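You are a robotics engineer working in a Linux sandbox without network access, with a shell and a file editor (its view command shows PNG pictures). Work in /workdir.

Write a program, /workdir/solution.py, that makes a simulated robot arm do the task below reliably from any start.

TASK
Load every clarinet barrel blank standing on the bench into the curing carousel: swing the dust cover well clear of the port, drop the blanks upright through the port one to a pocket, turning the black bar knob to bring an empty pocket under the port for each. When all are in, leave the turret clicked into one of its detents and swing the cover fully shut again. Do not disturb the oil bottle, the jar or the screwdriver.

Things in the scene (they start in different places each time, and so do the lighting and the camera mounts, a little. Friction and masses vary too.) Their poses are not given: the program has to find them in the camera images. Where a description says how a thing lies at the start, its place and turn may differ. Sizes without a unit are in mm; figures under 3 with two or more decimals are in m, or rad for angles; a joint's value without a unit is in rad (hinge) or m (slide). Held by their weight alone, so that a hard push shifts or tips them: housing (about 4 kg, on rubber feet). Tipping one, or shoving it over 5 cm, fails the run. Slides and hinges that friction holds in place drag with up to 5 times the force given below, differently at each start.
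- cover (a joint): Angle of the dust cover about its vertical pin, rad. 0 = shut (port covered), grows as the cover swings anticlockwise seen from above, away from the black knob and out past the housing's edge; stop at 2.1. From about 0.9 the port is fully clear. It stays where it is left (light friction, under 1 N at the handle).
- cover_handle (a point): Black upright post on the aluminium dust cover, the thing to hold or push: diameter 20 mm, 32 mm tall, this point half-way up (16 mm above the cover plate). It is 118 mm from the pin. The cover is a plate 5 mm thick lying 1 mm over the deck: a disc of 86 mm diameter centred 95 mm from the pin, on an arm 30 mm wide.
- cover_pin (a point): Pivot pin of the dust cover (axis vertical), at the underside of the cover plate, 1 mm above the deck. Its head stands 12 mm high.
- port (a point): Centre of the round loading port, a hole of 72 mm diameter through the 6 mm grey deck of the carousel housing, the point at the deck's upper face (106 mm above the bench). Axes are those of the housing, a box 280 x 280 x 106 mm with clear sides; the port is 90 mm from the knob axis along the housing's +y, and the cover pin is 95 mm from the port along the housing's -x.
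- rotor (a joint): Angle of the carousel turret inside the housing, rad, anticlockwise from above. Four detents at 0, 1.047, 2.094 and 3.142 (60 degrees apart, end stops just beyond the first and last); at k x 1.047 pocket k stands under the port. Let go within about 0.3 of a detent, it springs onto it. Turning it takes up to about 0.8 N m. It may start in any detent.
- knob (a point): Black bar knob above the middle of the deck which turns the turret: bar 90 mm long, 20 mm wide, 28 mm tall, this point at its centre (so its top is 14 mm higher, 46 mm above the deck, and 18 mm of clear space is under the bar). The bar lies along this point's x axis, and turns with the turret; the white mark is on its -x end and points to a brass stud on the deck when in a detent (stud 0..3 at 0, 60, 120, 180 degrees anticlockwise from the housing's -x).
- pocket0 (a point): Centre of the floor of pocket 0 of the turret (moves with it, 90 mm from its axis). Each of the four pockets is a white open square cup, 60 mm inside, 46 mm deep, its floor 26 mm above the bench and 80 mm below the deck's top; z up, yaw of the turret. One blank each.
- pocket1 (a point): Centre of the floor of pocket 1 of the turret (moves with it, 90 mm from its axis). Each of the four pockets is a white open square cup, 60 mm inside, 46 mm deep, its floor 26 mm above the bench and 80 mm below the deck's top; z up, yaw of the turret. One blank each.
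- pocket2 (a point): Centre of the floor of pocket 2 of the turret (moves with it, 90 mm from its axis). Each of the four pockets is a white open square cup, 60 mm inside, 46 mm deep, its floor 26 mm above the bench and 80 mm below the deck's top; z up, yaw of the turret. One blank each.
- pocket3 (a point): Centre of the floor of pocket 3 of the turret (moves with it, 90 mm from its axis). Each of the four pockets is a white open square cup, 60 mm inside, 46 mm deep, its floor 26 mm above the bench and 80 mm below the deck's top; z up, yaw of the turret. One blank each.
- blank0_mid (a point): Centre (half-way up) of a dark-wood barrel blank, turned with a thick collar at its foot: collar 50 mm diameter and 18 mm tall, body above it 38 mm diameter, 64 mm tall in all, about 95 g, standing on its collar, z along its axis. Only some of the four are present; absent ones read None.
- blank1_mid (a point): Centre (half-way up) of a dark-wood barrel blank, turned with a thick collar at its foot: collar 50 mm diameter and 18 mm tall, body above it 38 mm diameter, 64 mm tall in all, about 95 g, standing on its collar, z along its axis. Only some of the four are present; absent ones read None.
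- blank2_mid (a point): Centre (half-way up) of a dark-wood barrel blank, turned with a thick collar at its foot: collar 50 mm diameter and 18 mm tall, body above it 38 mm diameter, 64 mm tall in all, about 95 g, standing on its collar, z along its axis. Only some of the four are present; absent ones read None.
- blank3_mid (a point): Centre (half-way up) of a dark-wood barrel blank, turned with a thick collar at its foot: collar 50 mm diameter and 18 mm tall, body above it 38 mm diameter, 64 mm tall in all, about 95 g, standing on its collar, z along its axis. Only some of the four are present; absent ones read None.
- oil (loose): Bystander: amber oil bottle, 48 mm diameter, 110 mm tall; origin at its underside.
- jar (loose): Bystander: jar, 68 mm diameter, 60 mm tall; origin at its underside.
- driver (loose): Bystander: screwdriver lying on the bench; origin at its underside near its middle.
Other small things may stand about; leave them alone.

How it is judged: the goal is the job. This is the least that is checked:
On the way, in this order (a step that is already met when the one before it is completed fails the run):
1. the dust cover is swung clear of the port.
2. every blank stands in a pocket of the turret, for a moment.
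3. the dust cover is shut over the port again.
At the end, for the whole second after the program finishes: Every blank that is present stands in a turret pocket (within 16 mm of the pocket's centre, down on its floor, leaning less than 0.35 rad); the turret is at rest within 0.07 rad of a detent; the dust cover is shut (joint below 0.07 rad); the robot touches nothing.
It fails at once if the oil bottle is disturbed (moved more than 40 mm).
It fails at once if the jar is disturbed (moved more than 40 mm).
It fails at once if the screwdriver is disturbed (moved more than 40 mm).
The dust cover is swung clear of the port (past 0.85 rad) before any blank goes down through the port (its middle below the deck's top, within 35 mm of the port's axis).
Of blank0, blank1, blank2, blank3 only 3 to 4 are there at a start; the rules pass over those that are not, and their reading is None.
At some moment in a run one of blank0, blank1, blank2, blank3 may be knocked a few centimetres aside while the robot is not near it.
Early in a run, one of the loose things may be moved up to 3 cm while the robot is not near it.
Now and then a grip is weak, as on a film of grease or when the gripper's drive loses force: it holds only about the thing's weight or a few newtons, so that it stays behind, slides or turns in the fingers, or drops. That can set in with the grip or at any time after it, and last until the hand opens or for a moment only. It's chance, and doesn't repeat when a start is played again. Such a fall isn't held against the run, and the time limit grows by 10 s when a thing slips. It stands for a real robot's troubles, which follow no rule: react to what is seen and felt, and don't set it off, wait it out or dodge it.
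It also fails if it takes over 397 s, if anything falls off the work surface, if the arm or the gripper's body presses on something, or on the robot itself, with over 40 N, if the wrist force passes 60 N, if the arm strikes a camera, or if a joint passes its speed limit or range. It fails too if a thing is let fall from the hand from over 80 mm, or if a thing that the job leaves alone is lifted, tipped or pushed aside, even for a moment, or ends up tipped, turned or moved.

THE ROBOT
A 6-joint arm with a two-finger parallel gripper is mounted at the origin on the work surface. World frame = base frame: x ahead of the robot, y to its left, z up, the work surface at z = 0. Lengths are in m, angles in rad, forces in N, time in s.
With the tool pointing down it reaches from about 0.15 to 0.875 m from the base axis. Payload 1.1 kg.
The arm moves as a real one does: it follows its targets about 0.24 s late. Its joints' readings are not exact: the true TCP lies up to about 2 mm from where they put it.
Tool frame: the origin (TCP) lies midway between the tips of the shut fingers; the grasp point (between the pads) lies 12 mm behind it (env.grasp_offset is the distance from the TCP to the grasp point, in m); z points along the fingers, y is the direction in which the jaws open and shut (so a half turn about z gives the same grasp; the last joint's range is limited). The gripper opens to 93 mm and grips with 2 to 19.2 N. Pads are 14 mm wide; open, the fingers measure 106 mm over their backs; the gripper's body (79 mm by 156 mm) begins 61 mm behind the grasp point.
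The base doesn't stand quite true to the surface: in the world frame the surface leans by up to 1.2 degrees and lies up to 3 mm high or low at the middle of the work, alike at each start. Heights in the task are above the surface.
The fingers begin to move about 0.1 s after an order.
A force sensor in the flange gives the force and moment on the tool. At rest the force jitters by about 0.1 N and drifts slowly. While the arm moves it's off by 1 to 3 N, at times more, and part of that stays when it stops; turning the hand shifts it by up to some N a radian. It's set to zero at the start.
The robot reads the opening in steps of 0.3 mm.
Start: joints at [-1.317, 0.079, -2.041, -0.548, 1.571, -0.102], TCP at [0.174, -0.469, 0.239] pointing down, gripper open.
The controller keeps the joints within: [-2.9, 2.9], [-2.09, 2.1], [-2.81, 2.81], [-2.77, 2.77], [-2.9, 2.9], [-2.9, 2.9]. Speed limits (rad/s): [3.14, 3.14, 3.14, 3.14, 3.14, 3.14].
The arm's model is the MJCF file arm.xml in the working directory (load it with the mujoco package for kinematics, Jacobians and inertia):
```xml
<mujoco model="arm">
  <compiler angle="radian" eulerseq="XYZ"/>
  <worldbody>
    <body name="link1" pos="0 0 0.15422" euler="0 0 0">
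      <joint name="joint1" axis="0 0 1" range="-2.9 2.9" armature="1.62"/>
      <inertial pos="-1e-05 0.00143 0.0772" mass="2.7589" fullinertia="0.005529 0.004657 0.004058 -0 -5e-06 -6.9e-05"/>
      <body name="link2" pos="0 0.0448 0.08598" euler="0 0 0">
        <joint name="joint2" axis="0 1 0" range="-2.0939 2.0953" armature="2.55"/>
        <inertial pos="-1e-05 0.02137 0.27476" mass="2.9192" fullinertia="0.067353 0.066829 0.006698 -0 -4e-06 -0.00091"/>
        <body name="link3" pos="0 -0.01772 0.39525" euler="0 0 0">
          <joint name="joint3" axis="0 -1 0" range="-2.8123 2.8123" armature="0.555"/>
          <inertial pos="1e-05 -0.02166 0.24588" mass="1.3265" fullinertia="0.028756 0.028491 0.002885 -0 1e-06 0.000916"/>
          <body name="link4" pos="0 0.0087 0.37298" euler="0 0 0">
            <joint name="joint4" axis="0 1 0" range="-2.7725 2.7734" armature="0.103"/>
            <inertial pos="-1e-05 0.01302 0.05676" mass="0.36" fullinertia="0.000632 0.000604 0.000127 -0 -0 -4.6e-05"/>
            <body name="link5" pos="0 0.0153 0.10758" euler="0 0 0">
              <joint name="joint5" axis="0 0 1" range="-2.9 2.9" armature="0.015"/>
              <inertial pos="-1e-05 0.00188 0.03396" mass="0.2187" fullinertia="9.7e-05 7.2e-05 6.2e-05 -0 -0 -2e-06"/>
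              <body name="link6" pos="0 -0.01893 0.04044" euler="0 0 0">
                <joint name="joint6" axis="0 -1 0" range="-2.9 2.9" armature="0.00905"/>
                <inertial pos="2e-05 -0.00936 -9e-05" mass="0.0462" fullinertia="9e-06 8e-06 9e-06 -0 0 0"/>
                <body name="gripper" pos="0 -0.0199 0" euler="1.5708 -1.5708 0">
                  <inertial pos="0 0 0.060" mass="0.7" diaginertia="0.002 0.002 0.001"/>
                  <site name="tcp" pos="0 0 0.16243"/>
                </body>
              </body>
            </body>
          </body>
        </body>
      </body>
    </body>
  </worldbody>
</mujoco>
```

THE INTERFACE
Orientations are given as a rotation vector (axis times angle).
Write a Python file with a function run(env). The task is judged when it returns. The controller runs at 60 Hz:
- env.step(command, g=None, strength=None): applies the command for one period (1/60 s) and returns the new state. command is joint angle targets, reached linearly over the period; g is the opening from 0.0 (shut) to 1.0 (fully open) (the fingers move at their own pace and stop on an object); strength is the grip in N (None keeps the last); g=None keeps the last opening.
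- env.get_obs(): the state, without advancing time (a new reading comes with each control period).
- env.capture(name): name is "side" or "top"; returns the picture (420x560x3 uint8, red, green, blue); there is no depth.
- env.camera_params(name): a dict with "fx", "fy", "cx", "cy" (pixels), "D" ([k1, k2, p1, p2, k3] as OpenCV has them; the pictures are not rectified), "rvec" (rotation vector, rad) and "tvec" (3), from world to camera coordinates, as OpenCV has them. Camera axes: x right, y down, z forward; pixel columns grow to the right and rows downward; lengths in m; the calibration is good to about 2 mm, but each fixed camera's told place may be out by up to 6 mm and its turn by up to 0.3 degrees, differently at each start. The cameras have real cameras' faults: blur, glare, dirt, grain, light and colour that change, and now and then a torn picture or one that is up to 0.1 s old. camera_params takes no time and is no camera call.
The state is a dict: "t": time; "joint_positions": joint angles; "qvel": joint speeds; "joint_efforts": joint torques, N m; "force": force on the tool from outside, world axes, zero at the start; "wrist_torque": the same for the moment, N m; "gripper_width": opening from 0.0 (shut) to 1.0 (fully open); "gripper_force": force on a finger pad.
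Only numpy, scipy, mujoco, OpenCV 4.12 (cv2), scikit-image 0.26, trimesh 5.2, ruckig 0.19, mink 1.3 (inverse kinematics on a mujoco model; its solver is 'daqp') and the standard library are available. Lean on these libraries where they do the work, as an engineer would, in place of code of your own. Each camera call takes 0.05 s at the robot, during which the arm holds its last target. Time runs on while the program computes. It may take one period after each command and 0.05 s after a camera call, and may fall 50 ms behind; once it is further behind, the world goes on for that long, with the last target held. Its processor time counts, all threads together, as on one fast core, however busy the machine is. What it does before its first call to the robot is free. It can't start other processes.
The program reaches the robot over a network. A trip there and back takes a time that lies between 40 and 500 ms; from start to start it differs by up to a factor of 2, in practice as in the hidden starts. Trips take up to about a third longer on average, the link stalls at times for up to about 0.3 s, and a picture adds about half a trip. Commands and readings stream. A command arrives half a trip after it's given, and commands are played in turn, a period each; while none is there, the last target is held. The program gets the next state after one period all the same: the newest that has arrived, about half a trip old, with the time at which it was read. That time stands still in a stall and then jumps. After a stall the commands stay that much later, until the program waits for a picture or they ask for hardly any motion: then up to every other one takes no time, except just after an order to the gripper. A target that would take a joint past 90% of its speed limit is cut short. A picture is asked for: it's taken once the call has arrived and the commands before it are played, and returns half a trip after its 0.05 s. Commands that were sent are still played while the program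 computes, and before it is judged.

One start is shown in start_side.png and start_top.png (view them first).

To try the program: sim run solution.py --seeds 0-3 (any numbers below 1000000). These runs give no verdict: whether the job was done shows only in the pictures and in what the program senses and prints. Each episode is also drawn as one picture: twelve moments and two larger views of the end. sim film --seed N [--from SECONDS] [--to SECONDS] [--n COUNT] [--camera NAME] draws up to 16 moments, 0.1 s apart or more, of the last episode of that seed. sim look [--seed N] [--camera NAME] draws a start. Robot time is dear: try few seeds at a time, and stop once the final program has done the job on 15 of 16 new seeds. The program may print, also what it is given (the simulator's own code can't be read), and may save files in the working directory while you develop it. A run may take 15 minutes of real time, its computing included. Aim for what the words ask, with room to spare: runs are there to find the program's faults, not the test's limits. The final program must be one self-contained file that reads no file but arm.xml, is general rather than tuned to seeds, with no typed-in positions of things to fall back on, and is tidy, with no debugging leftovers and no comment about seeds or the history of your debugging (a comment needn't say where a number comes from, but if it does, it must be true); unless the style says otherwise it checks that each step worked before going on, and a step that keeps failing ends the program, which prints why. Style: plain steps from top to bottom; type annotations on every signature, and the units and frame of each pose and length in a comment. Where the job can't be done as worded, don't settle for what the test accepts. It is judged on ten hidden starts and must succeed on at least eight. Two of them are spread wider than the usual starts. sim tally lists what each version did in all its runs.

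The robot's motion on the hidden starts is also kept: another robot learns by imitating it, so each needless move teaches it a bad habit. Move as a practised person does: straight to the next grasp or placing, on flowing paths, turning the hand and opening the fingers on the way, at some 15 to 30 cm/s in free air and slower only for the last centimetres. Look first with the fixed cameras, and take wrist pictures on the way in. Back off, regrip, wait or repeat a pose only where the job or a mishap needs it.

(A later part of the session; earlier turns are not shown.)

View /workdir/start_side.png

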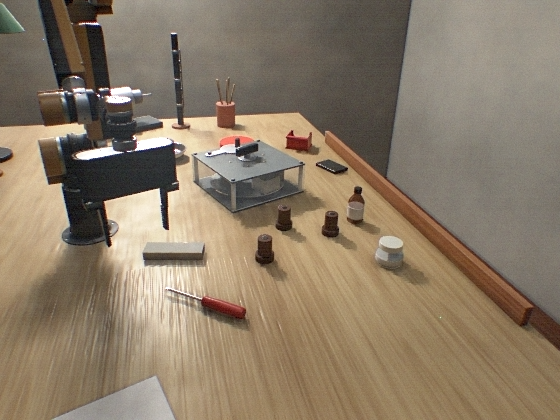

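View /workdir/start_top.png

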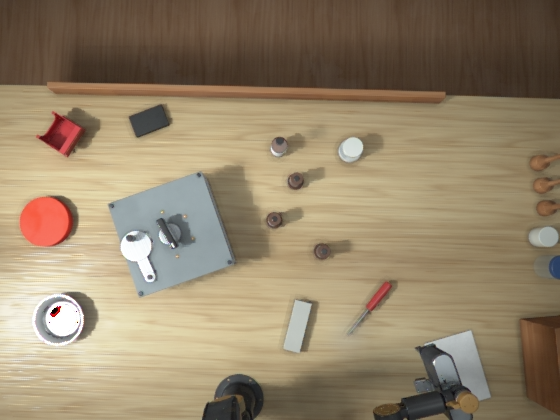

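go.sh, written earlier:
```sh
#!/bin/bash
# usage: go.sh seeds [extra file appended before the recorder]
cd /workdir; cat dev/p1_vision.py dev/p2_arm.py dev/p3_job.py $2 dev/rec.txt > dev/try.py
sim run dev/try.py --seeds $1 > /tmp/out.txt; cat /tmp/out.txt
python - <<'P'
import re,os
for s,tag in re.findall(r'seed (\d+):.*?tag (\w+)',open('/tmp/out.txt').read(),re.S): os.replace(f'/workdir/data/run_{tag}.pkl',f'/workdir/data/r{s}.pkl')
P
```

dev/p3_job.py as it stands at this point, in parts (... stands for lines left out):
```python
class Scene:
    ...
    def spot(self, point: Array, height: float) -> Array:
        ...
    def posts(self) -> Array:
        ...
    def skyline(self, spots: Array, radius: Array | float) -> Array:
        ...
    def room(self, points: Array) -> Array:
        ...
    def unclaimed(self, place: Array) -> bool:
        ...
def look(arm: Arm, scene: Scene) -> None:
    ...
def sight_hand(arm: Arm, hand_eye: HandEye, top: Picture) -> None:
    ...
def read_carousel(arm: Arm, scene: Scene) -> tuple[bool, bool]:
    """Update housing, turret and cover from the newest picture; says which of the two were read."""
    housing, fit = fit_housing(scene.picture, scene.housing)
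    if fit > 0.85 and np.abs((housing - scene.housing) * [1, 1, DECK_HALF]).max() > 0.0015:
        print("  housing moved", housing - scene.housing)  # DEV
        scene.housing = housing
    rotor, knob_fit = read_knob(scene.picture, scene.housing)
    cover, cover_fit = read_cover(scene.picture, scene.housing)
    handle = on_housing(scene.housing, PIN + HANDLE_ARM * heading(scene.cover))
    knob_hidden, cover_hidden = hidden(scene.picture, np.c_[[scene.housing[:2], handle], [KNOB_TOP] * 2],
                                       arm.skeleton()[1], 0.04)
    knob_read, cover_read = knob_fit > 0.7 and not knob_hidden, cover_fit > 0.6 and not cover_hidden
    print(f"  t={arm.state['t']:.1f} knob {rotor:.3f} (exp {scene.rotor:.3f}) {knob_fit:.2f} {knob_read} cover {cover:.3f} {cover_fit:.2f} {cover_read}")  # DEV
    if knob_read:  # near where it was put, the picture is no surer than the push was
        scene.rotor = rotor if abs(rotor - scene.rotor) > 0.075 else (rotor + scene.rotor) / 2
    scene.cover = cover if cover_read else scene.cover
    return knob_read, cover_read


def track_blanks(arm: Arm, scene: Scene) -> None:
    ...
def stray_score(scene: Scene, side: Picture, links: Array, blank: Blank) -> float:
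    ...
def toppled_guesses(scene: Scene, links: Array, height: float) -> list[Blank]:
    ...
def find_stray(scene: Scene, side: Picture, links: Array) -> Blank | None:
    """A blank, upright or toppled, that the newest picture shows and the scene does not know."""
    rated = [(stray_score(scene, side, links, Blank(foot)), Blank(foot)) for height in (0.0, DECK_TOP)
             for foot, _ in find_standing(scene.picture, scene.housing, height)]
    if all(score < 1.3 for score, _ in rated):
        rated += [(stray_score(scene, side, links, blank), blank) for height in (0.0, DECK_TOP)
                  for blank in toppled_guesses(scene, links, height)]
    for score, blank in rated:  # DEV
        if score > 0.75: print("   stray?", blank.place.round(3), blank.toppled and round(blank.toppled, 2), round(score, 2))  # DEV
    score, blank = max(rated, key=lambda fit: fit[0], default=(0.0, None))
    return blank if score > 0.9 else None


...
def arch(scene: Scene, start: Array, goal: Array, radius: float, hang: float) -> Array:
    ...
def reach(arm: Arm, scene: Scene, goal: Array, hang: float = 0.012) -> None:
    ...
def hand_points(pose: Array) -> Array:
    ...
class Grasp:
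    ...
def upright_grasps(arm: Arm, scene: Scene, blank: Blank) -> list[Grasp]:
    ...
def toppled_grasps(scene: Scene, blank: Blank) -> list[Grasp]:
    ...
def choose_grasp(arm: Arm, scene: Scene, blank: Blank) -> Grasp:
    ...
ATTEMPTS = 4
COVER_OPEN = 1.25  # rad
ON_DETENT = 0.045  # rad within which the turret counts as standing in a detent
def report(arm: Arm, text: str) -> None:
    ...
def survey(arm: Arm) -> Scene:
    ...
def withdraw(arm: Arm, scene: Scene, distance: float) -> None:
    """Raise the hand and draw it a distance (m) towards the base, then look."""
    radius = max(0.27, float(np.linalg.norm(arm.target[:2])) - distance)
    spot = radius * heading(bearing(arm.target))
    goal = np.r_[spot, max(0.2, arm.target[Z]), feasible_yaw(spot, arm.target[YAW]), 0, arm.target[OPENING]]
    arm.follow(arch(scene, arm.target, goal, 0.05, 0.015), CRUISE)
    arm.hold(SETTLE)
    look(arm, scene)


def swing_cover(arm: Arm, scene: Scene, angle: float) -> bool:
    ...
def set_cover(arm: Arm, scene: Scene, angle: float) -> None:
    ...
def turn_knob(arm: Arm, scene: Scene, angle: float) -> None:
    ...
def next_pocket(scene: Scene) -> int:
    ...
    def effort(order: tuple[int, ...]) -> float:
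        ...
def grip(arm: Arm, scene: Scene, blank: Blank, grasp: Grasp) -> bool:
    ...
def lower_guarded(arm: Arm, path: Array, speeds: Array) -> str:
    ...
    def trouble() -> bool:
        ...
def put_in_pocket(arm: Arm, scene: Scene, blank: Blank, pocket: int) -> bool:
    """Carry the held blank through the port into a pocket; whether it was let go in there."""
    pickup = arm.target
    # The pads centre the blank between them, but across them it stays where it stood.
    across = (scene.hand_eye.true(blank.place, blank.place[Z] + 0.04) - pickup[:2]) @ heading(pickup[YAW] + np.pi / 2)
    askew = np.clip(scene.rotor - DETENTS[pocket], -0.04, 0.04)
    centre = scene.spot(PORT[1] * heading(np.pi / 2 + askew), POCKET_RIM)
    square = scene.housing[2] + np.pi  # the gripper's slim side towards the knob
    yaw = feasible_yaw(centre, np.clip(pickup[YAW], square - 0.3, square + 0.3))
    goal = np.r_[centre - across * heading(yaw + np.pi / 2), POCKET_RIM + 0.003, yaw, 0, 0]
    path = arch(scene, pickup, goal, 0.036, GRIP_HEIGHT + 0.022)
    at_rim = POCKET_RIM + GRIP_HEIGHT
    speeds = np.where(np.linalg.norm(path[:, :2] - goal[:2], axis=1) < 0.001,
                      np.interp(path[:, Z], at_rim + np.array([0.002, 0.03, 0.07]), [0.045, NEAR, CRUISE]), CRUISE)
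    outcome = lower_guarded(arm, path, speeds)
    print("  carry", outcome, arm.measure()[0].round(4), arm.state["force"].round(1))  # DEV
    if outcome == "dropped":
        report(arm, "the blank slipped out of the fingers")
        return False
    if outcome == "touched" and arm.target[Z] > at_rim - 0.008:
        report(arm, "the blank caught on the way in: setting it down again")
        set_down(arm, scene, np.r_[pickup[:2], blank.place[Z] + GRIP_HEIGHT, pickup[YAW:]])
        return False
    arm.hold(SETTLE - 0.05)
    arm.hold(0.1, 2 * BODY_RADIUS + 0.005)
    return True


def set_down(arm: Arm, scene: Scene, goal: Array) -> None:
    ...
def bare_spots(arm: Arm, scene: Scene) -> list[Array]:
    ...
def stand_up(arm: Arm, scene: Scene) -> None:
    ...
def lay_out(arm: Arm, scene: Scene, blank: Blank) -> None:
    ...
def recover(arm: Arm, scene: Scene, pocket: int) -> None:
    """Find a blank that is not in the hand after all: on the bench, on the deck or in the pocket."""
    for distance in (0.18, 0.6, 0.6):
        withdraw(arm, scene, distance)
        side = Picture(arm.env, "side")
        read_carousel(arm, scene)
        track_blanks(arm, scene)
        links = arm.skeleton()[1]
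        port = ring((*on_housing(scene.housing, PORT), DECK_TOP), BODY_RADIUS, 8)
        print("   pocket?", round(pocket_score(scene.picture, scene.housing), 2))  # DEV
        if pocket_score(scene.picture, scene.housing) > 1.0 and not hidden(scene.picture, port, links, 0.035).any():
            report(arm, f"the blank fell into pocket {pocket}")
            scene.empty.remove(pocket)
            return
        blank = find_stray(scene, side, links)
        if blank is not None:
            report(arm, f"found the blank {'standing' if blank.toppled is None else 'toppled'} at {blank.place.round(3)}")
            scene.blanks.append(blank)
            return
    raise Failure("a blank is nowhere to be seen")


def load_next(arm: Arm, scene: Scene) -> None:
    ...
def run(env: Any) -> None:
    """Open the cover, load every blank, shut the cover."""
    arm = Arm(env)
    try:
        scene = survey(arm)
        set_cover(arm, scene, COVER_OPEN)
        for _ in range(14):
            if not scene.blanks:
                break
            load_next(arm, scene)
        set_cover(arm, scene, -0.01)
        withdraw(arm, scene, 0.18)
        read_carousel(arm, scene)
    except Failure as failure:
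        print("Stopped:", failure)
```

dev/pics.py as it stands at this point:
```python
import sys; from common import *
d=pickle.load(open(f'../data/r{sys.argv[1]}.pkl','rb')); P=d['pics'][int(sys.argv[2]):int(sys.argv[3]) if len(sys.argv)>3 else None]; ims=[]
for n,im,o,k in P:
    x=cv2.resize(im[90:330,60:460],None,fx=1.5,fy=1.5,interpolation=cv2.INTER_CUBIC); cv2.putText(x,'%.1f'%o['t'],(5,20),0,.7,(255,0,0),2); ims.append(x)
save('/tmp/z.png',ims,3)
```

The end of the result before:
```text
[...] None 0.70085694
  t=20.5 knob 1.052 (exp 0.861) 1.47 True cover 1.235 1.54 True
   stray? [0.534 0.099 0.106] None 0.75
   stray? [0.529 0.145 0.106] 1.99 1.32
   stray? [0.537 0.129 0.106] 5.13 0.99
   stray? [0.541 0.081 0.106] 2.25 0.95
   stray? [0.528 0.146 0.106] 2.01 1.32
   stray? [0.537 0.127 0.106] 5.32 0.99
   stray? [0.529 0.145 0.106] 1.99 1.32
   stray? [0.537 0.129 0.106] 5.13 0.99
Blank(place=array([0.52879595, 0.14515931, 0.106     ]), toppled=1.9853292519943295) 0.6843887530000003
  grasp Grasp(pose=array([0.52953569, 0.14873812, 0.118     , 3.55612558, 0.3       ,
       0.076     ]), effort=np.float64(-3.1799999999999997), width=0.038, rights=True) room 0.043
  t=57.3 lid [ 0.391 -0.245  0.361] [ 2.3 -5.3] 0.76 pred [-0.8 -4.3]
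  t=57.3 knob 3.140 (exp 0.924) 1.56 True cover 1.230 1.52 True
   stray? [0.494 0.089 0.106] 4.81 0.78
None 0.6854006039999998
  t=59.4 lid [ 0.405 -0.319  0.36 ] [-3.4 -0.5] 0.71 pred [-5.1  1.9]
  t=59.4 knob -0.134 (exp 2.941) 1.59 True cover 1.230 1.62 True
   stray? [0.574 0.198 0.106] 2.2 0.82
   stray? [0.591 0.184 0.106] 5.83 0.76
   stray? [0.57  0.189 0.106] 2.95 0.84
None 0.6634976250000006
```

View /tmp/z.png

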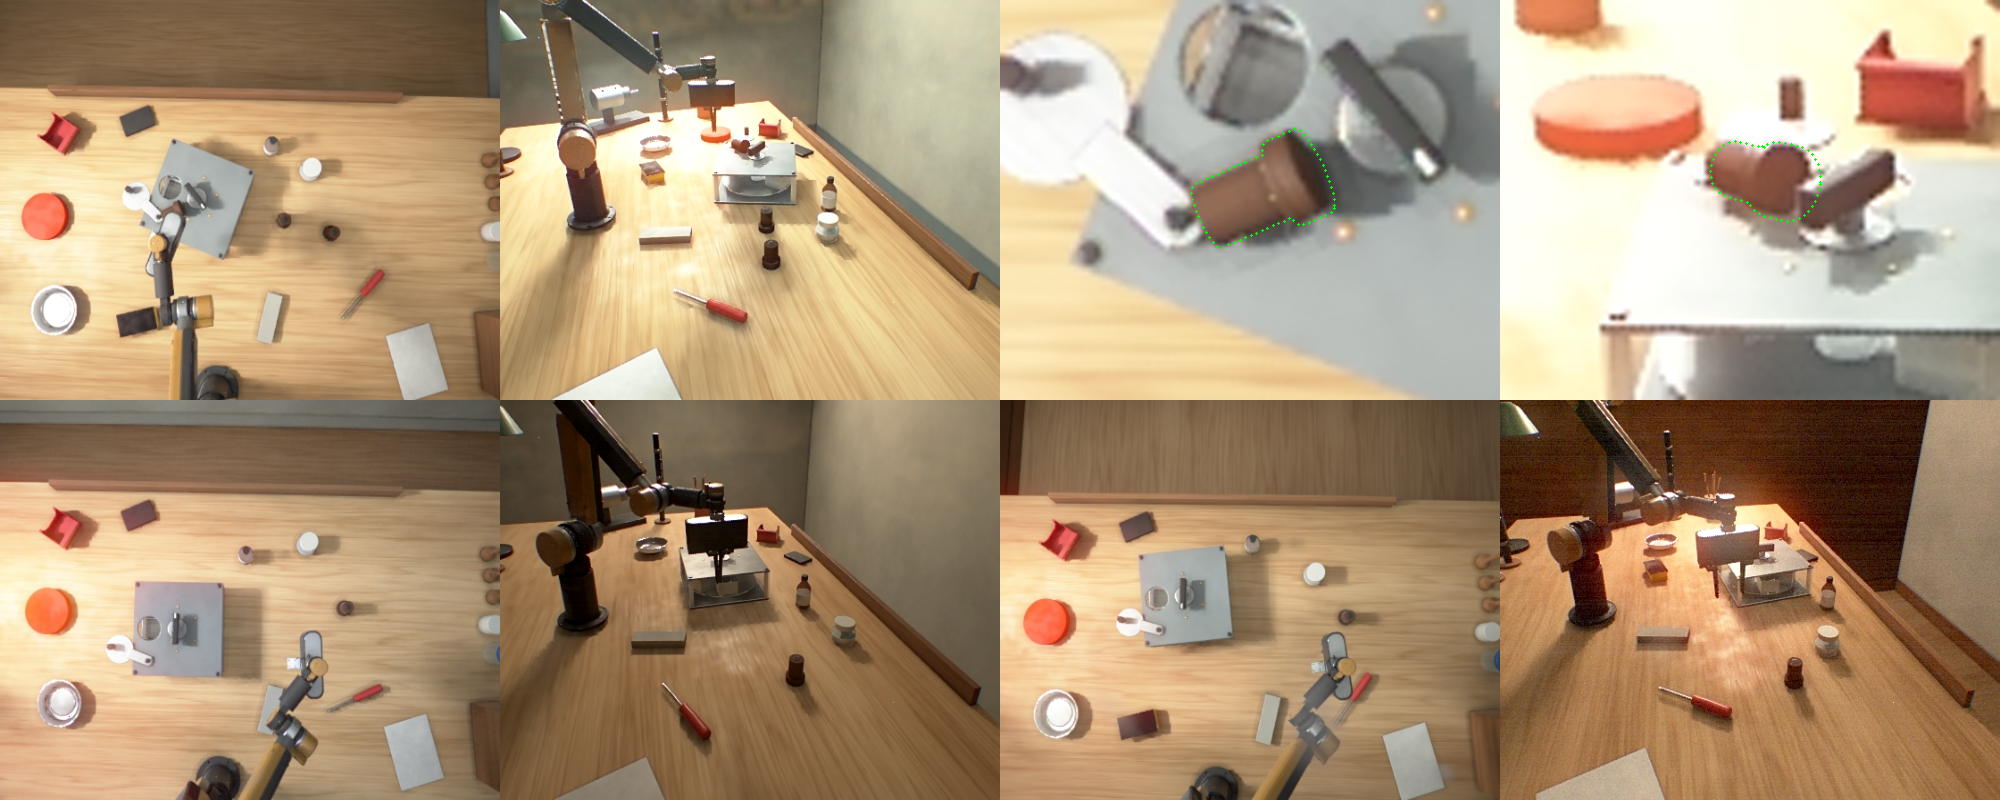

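```bash
cd /workdir/dev; python - <<'E'
s=open('p3_job.py').read()
s=s.replace("scene.housing) > 1.0 and not hidden","scene.housing) > 1.4 and not hidden").replace("return blank if score > 0.9 else None","return blank if score > 1.0 else None").replace("if score > 0.75: print(\"   stray","if score > 0.95: print(\"   stray")
s=s.replace('''    if fit > 0.85 and np.abs((housing - scene.housing) * [1, 1, DECK_HALF]).max() > 0.0015:''','''    if fit > max(0.85, housing_score(scene.picture, scene.housing)[0] + 0.12):''')
s=s.replace('''0.05, 0.015), CRUISE)
    arm.hold(SETTLE)''','''0.05, 0.015), CRUISE)
    arm.hold(2 * SETTLE)''')
s=s.replace("for _ in range(14):","for _ in range(12):")
s=s.replace('''    print(f"  t={arm.state['t']:.1f} knob''','''    if abs(rotor - scene.rotor) > 0.03 or not knob_read or not cover_read or abs(cover - scene.cover) > .04 or scene.cover < .5: print(f"  t={arm.state['t']:.1f} knob''')
s=s.replace('''    print("  carry", outcome''','''    if outcome != "done": print("  carry", outcome''')
open('p3_job.py','w').write(s)
E
sed -i 's/^SALT.*/SALT, LO, HI = 1, 0.55, 1.7/; s/s.left = 3/s.left = 2/' drop.txt; ./go.sh 10-11 dev/drop.txt
```

```text
seed 10: ran (79.19 s, 1.27 s of it while the program computed)
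  peaks (forces smoothed over 0.04 s; joint_speed as a share of its limit): {'wrist_N': 27.07, 'joint_speed': 0.62}
  printed:
      0.7 s  4 blanks, turret at 1.61 rad, cover at 0.13 rad
      t=4.8 lid [0.599 0.14  0.284] [ 1.9 -2.7] 0.71 pred [-1.2 -0.3]
      lever 0.1212 0.0196
      ** INJECT at 1.5
      carry dropped [0.568 0.064 0.229] [ 0.2 -0.   0.8]
     15.9 s  the blank slipped out of the fingers
      t=17.9 blank moved [ 0.442 -0.441  0.   ] [ 0.485 -0.449  0.   ] 1.1792994886636734
       pocket? -0.23
       stray? [ 0.556 -0.049  0.106] None 1.3
     17.9 s  found the blank standing at [ 0.556 -0.049  0.106]
     25.0 s  pocket 2 loaded
     37.2 s  pocket 3 loaded
      ** INJECT at 0.87
      carry dropped [ 0.5655 -0.3096  0.1607] [ 0.4 -0.5 -0.1]
     48.3 s  the blank slipped out of the fingers
       pocket? -0.14
       stray? [ 0.544 -0.41   0.   ] None 1.38
     50.2 s  found the blank standing at [ 0.544 -0.41   0.   ]
     58.4 s  pocket 1 loaded
     70.8 s  pocket 0 loaded
      lever 0.1184 0.0196
      t=77.7 knob -0.004 (exp -0.002) 1.54 True cover 0.010 1.73 True
    tag 4ac2da21
seed 11: ran (74.53 s, 5.58 s of it while the program computed)
  peaks (forces smoothed over 0.04 s; joint_speed as a share of its limit): {'wrist_N': 12.72, 'joint_speed': 0.62}
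  printed:
      0.7 s  3 blanks, turret at 0.20 rad, cover at 0.05 rad
      t=5.2 lid [0.504 0.318 0.284] [-4.2 -0.4] 0.34 pred [-5.2 -1.9]
      lever 0.118 0.0196
      t=10.8 lid [0.476 0.224 0.294] [-5.7 -3.1] 0.35 pred [-5.3 -1.9]
      t=14.1 lid [ 0.478 -0.214  0.204] [-6.7 -2.1] 0.42 pred [-5.9 -2.5]
      t=14.1 knob -0.033 (exp 0.000) 0.97 True cover -0.050 0.40 False
      ** INJECT at 1.28
      carry dropped [0.4815 0.0356 0.1881] [-0.9 -0.1  0.7]
     16.2 s  the blank slipped out of the fingers
      t=18.1 lid [0.315 0.123 0.383] [-5.  -1.5] 0.32 pred [-6.1 -1.6]
       pocket? -0.59
       pocket? -0.66
       stray? [0.359 0.011 0.   ] 3.22 1.05
       stray? [0.368 0.012 0.   ] 3.14 1.0
       stray? [0.368 0.012 0.   ] 3.14 1.0
     20.5 s  found the blank toppled at [0.359 0.011 0.   ]
      grasp Grasp(pose=array([0.37595678, 0.01364318, 0.016     , 6.36318531, 0.        ,
           0.092     ]), effort=np.float64(1.7200000000000002), width=0.066, rights=False) room 0.041
      t=25.2 knob -0.026 (exp -0.023) 1.17 True cover -0.050 0.61 True
      t=30.4 knob -0.017 (exp -0.024) 1.25 True cover 1.220 0.89 True
      t=30.4 blank moved [ 0.676 -0.202  0.   ] [ 0.726 -0.189  0.   ] 1.0403262078762054
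       pocket? -0.65
       stray? [ 0.312 -0.097  0.   ] 2.28 1.15
     30.4 s  found the blank toppled at [ 0.312 -0.097  0.   ]
      grasp Grasp(pose=array([ 0.31875465, -0.09476741,  0.012     ,  3.85425728,  0.3       ,
            0.076     ]), effort=np.float64(-3.1799999999999997), width=0.038, rights=True) room 0.1
      t=34.2 lid [ 0.288 -0.059  0.167] [-16.4 -13. ] 0.26 pred [-6.2 -1.9]
      t=34.2 knob -0.036 (exp -0.021) 1.02 True cover -0.050 0.45 False
      stand at [ 0.286 -0.36   0.045  3.312 -1.33   0.   ]
      stand done [ 0.2861 -0.3601  0.0593]
       pocket? -0.62
       stray? [ 0.283 -0.374  0.   ] None 1.32
     43.0 s  found the blank standing at [ 0.283 -0.374  0.   ]
      ** INJECT at 0.9
      carry dropped [ 0.7113 -0.1402  0.2499] [-1.  -1.2  0.2]
     49.0 s  the blank slipped out of the fingers
      t=51.0 lid [ 0.481 -0.03   0.419] [-5.6 -1.6] 0.28 pred [-5.3 -1.8]
      t=51.0 knob -0.015 (exp -0.020) 0.82 True cover 1.220 0.49 False
       pocket? -0.65
      t=54.0 knob -0.026 (exp -0.018) 1.10 True cover -0.050 0.53 False
       pocket? -0.55
       stray? [ 0.62  -0.169  0.   ] 3.06 1.1
       stray? [ 0.62  -0.169  0.   ] 3.06 1.1
     54.0 s  found the blank toppled at [ 0.62  -0.169  0.   ]
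      grasp Grasp(pose=array([ 0.62681344, -0.16666979,  0.012     ,  4.63238898,  0.3       ,
            0.064     ]), effort=np.float64(-2.82), width=0.038, rights=True) room 0.014
      t=58.5 knob -0.035 (exp -0.022) 1.04 True cover -0.050 0.48 False
      stand at [ 0.154 -0.303  0.045  3.112 -1.33   0.   ]
      stand done [ 0.1542 -0.3031  0.0574]
      t=68.4 knob -0.018 (exp -0.028) 1.32 True cover -0.050 0.78 True
       pocket? -0.64
      t=70.2 knob -0.019 (exp -0.023) 1.31 True cover 1.220 0.83 True
       pocket? -0.74
      t=72.1 knob -0.019 (exp -0.021) 1.30 True cover -0.050 0.75 True
       pocket? -0.69
    Stopped: a blank is nowhere to be seen
    tag b797e305
seed 10 drawn, picture: /workdir/pics/film_92_10.png
seed 11 drawn, picture: /workdir/pics/film_92_11.png
2 run
```

View /workdir/pics/film_92_11.png

```bash
cd /workdir/dev; sed -i 's/im\[90:330,60:460\],None,fx=1.5,fy=1.5/im[110:420,60:520],None,fx=1.3,fy=1.3/' pics.py; python pics.py 11 4; cd ..; sim film --seed 11 --from 34 --to 43 --n 16 --camera side
```

View /tmp/z.png

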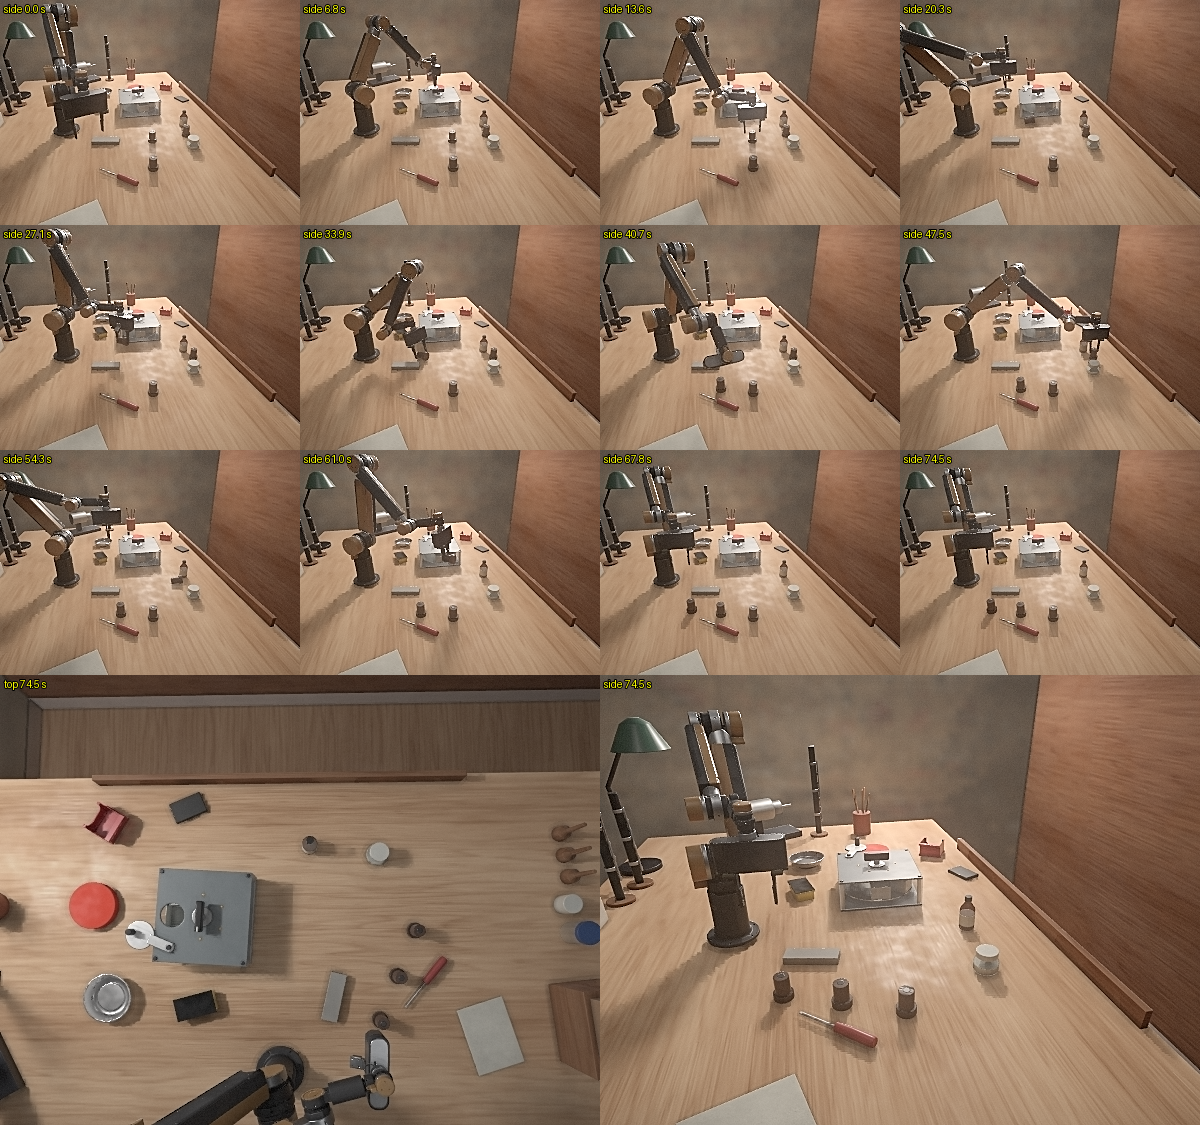

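```text
picture: /workdir/pics/part_3_11.png
```

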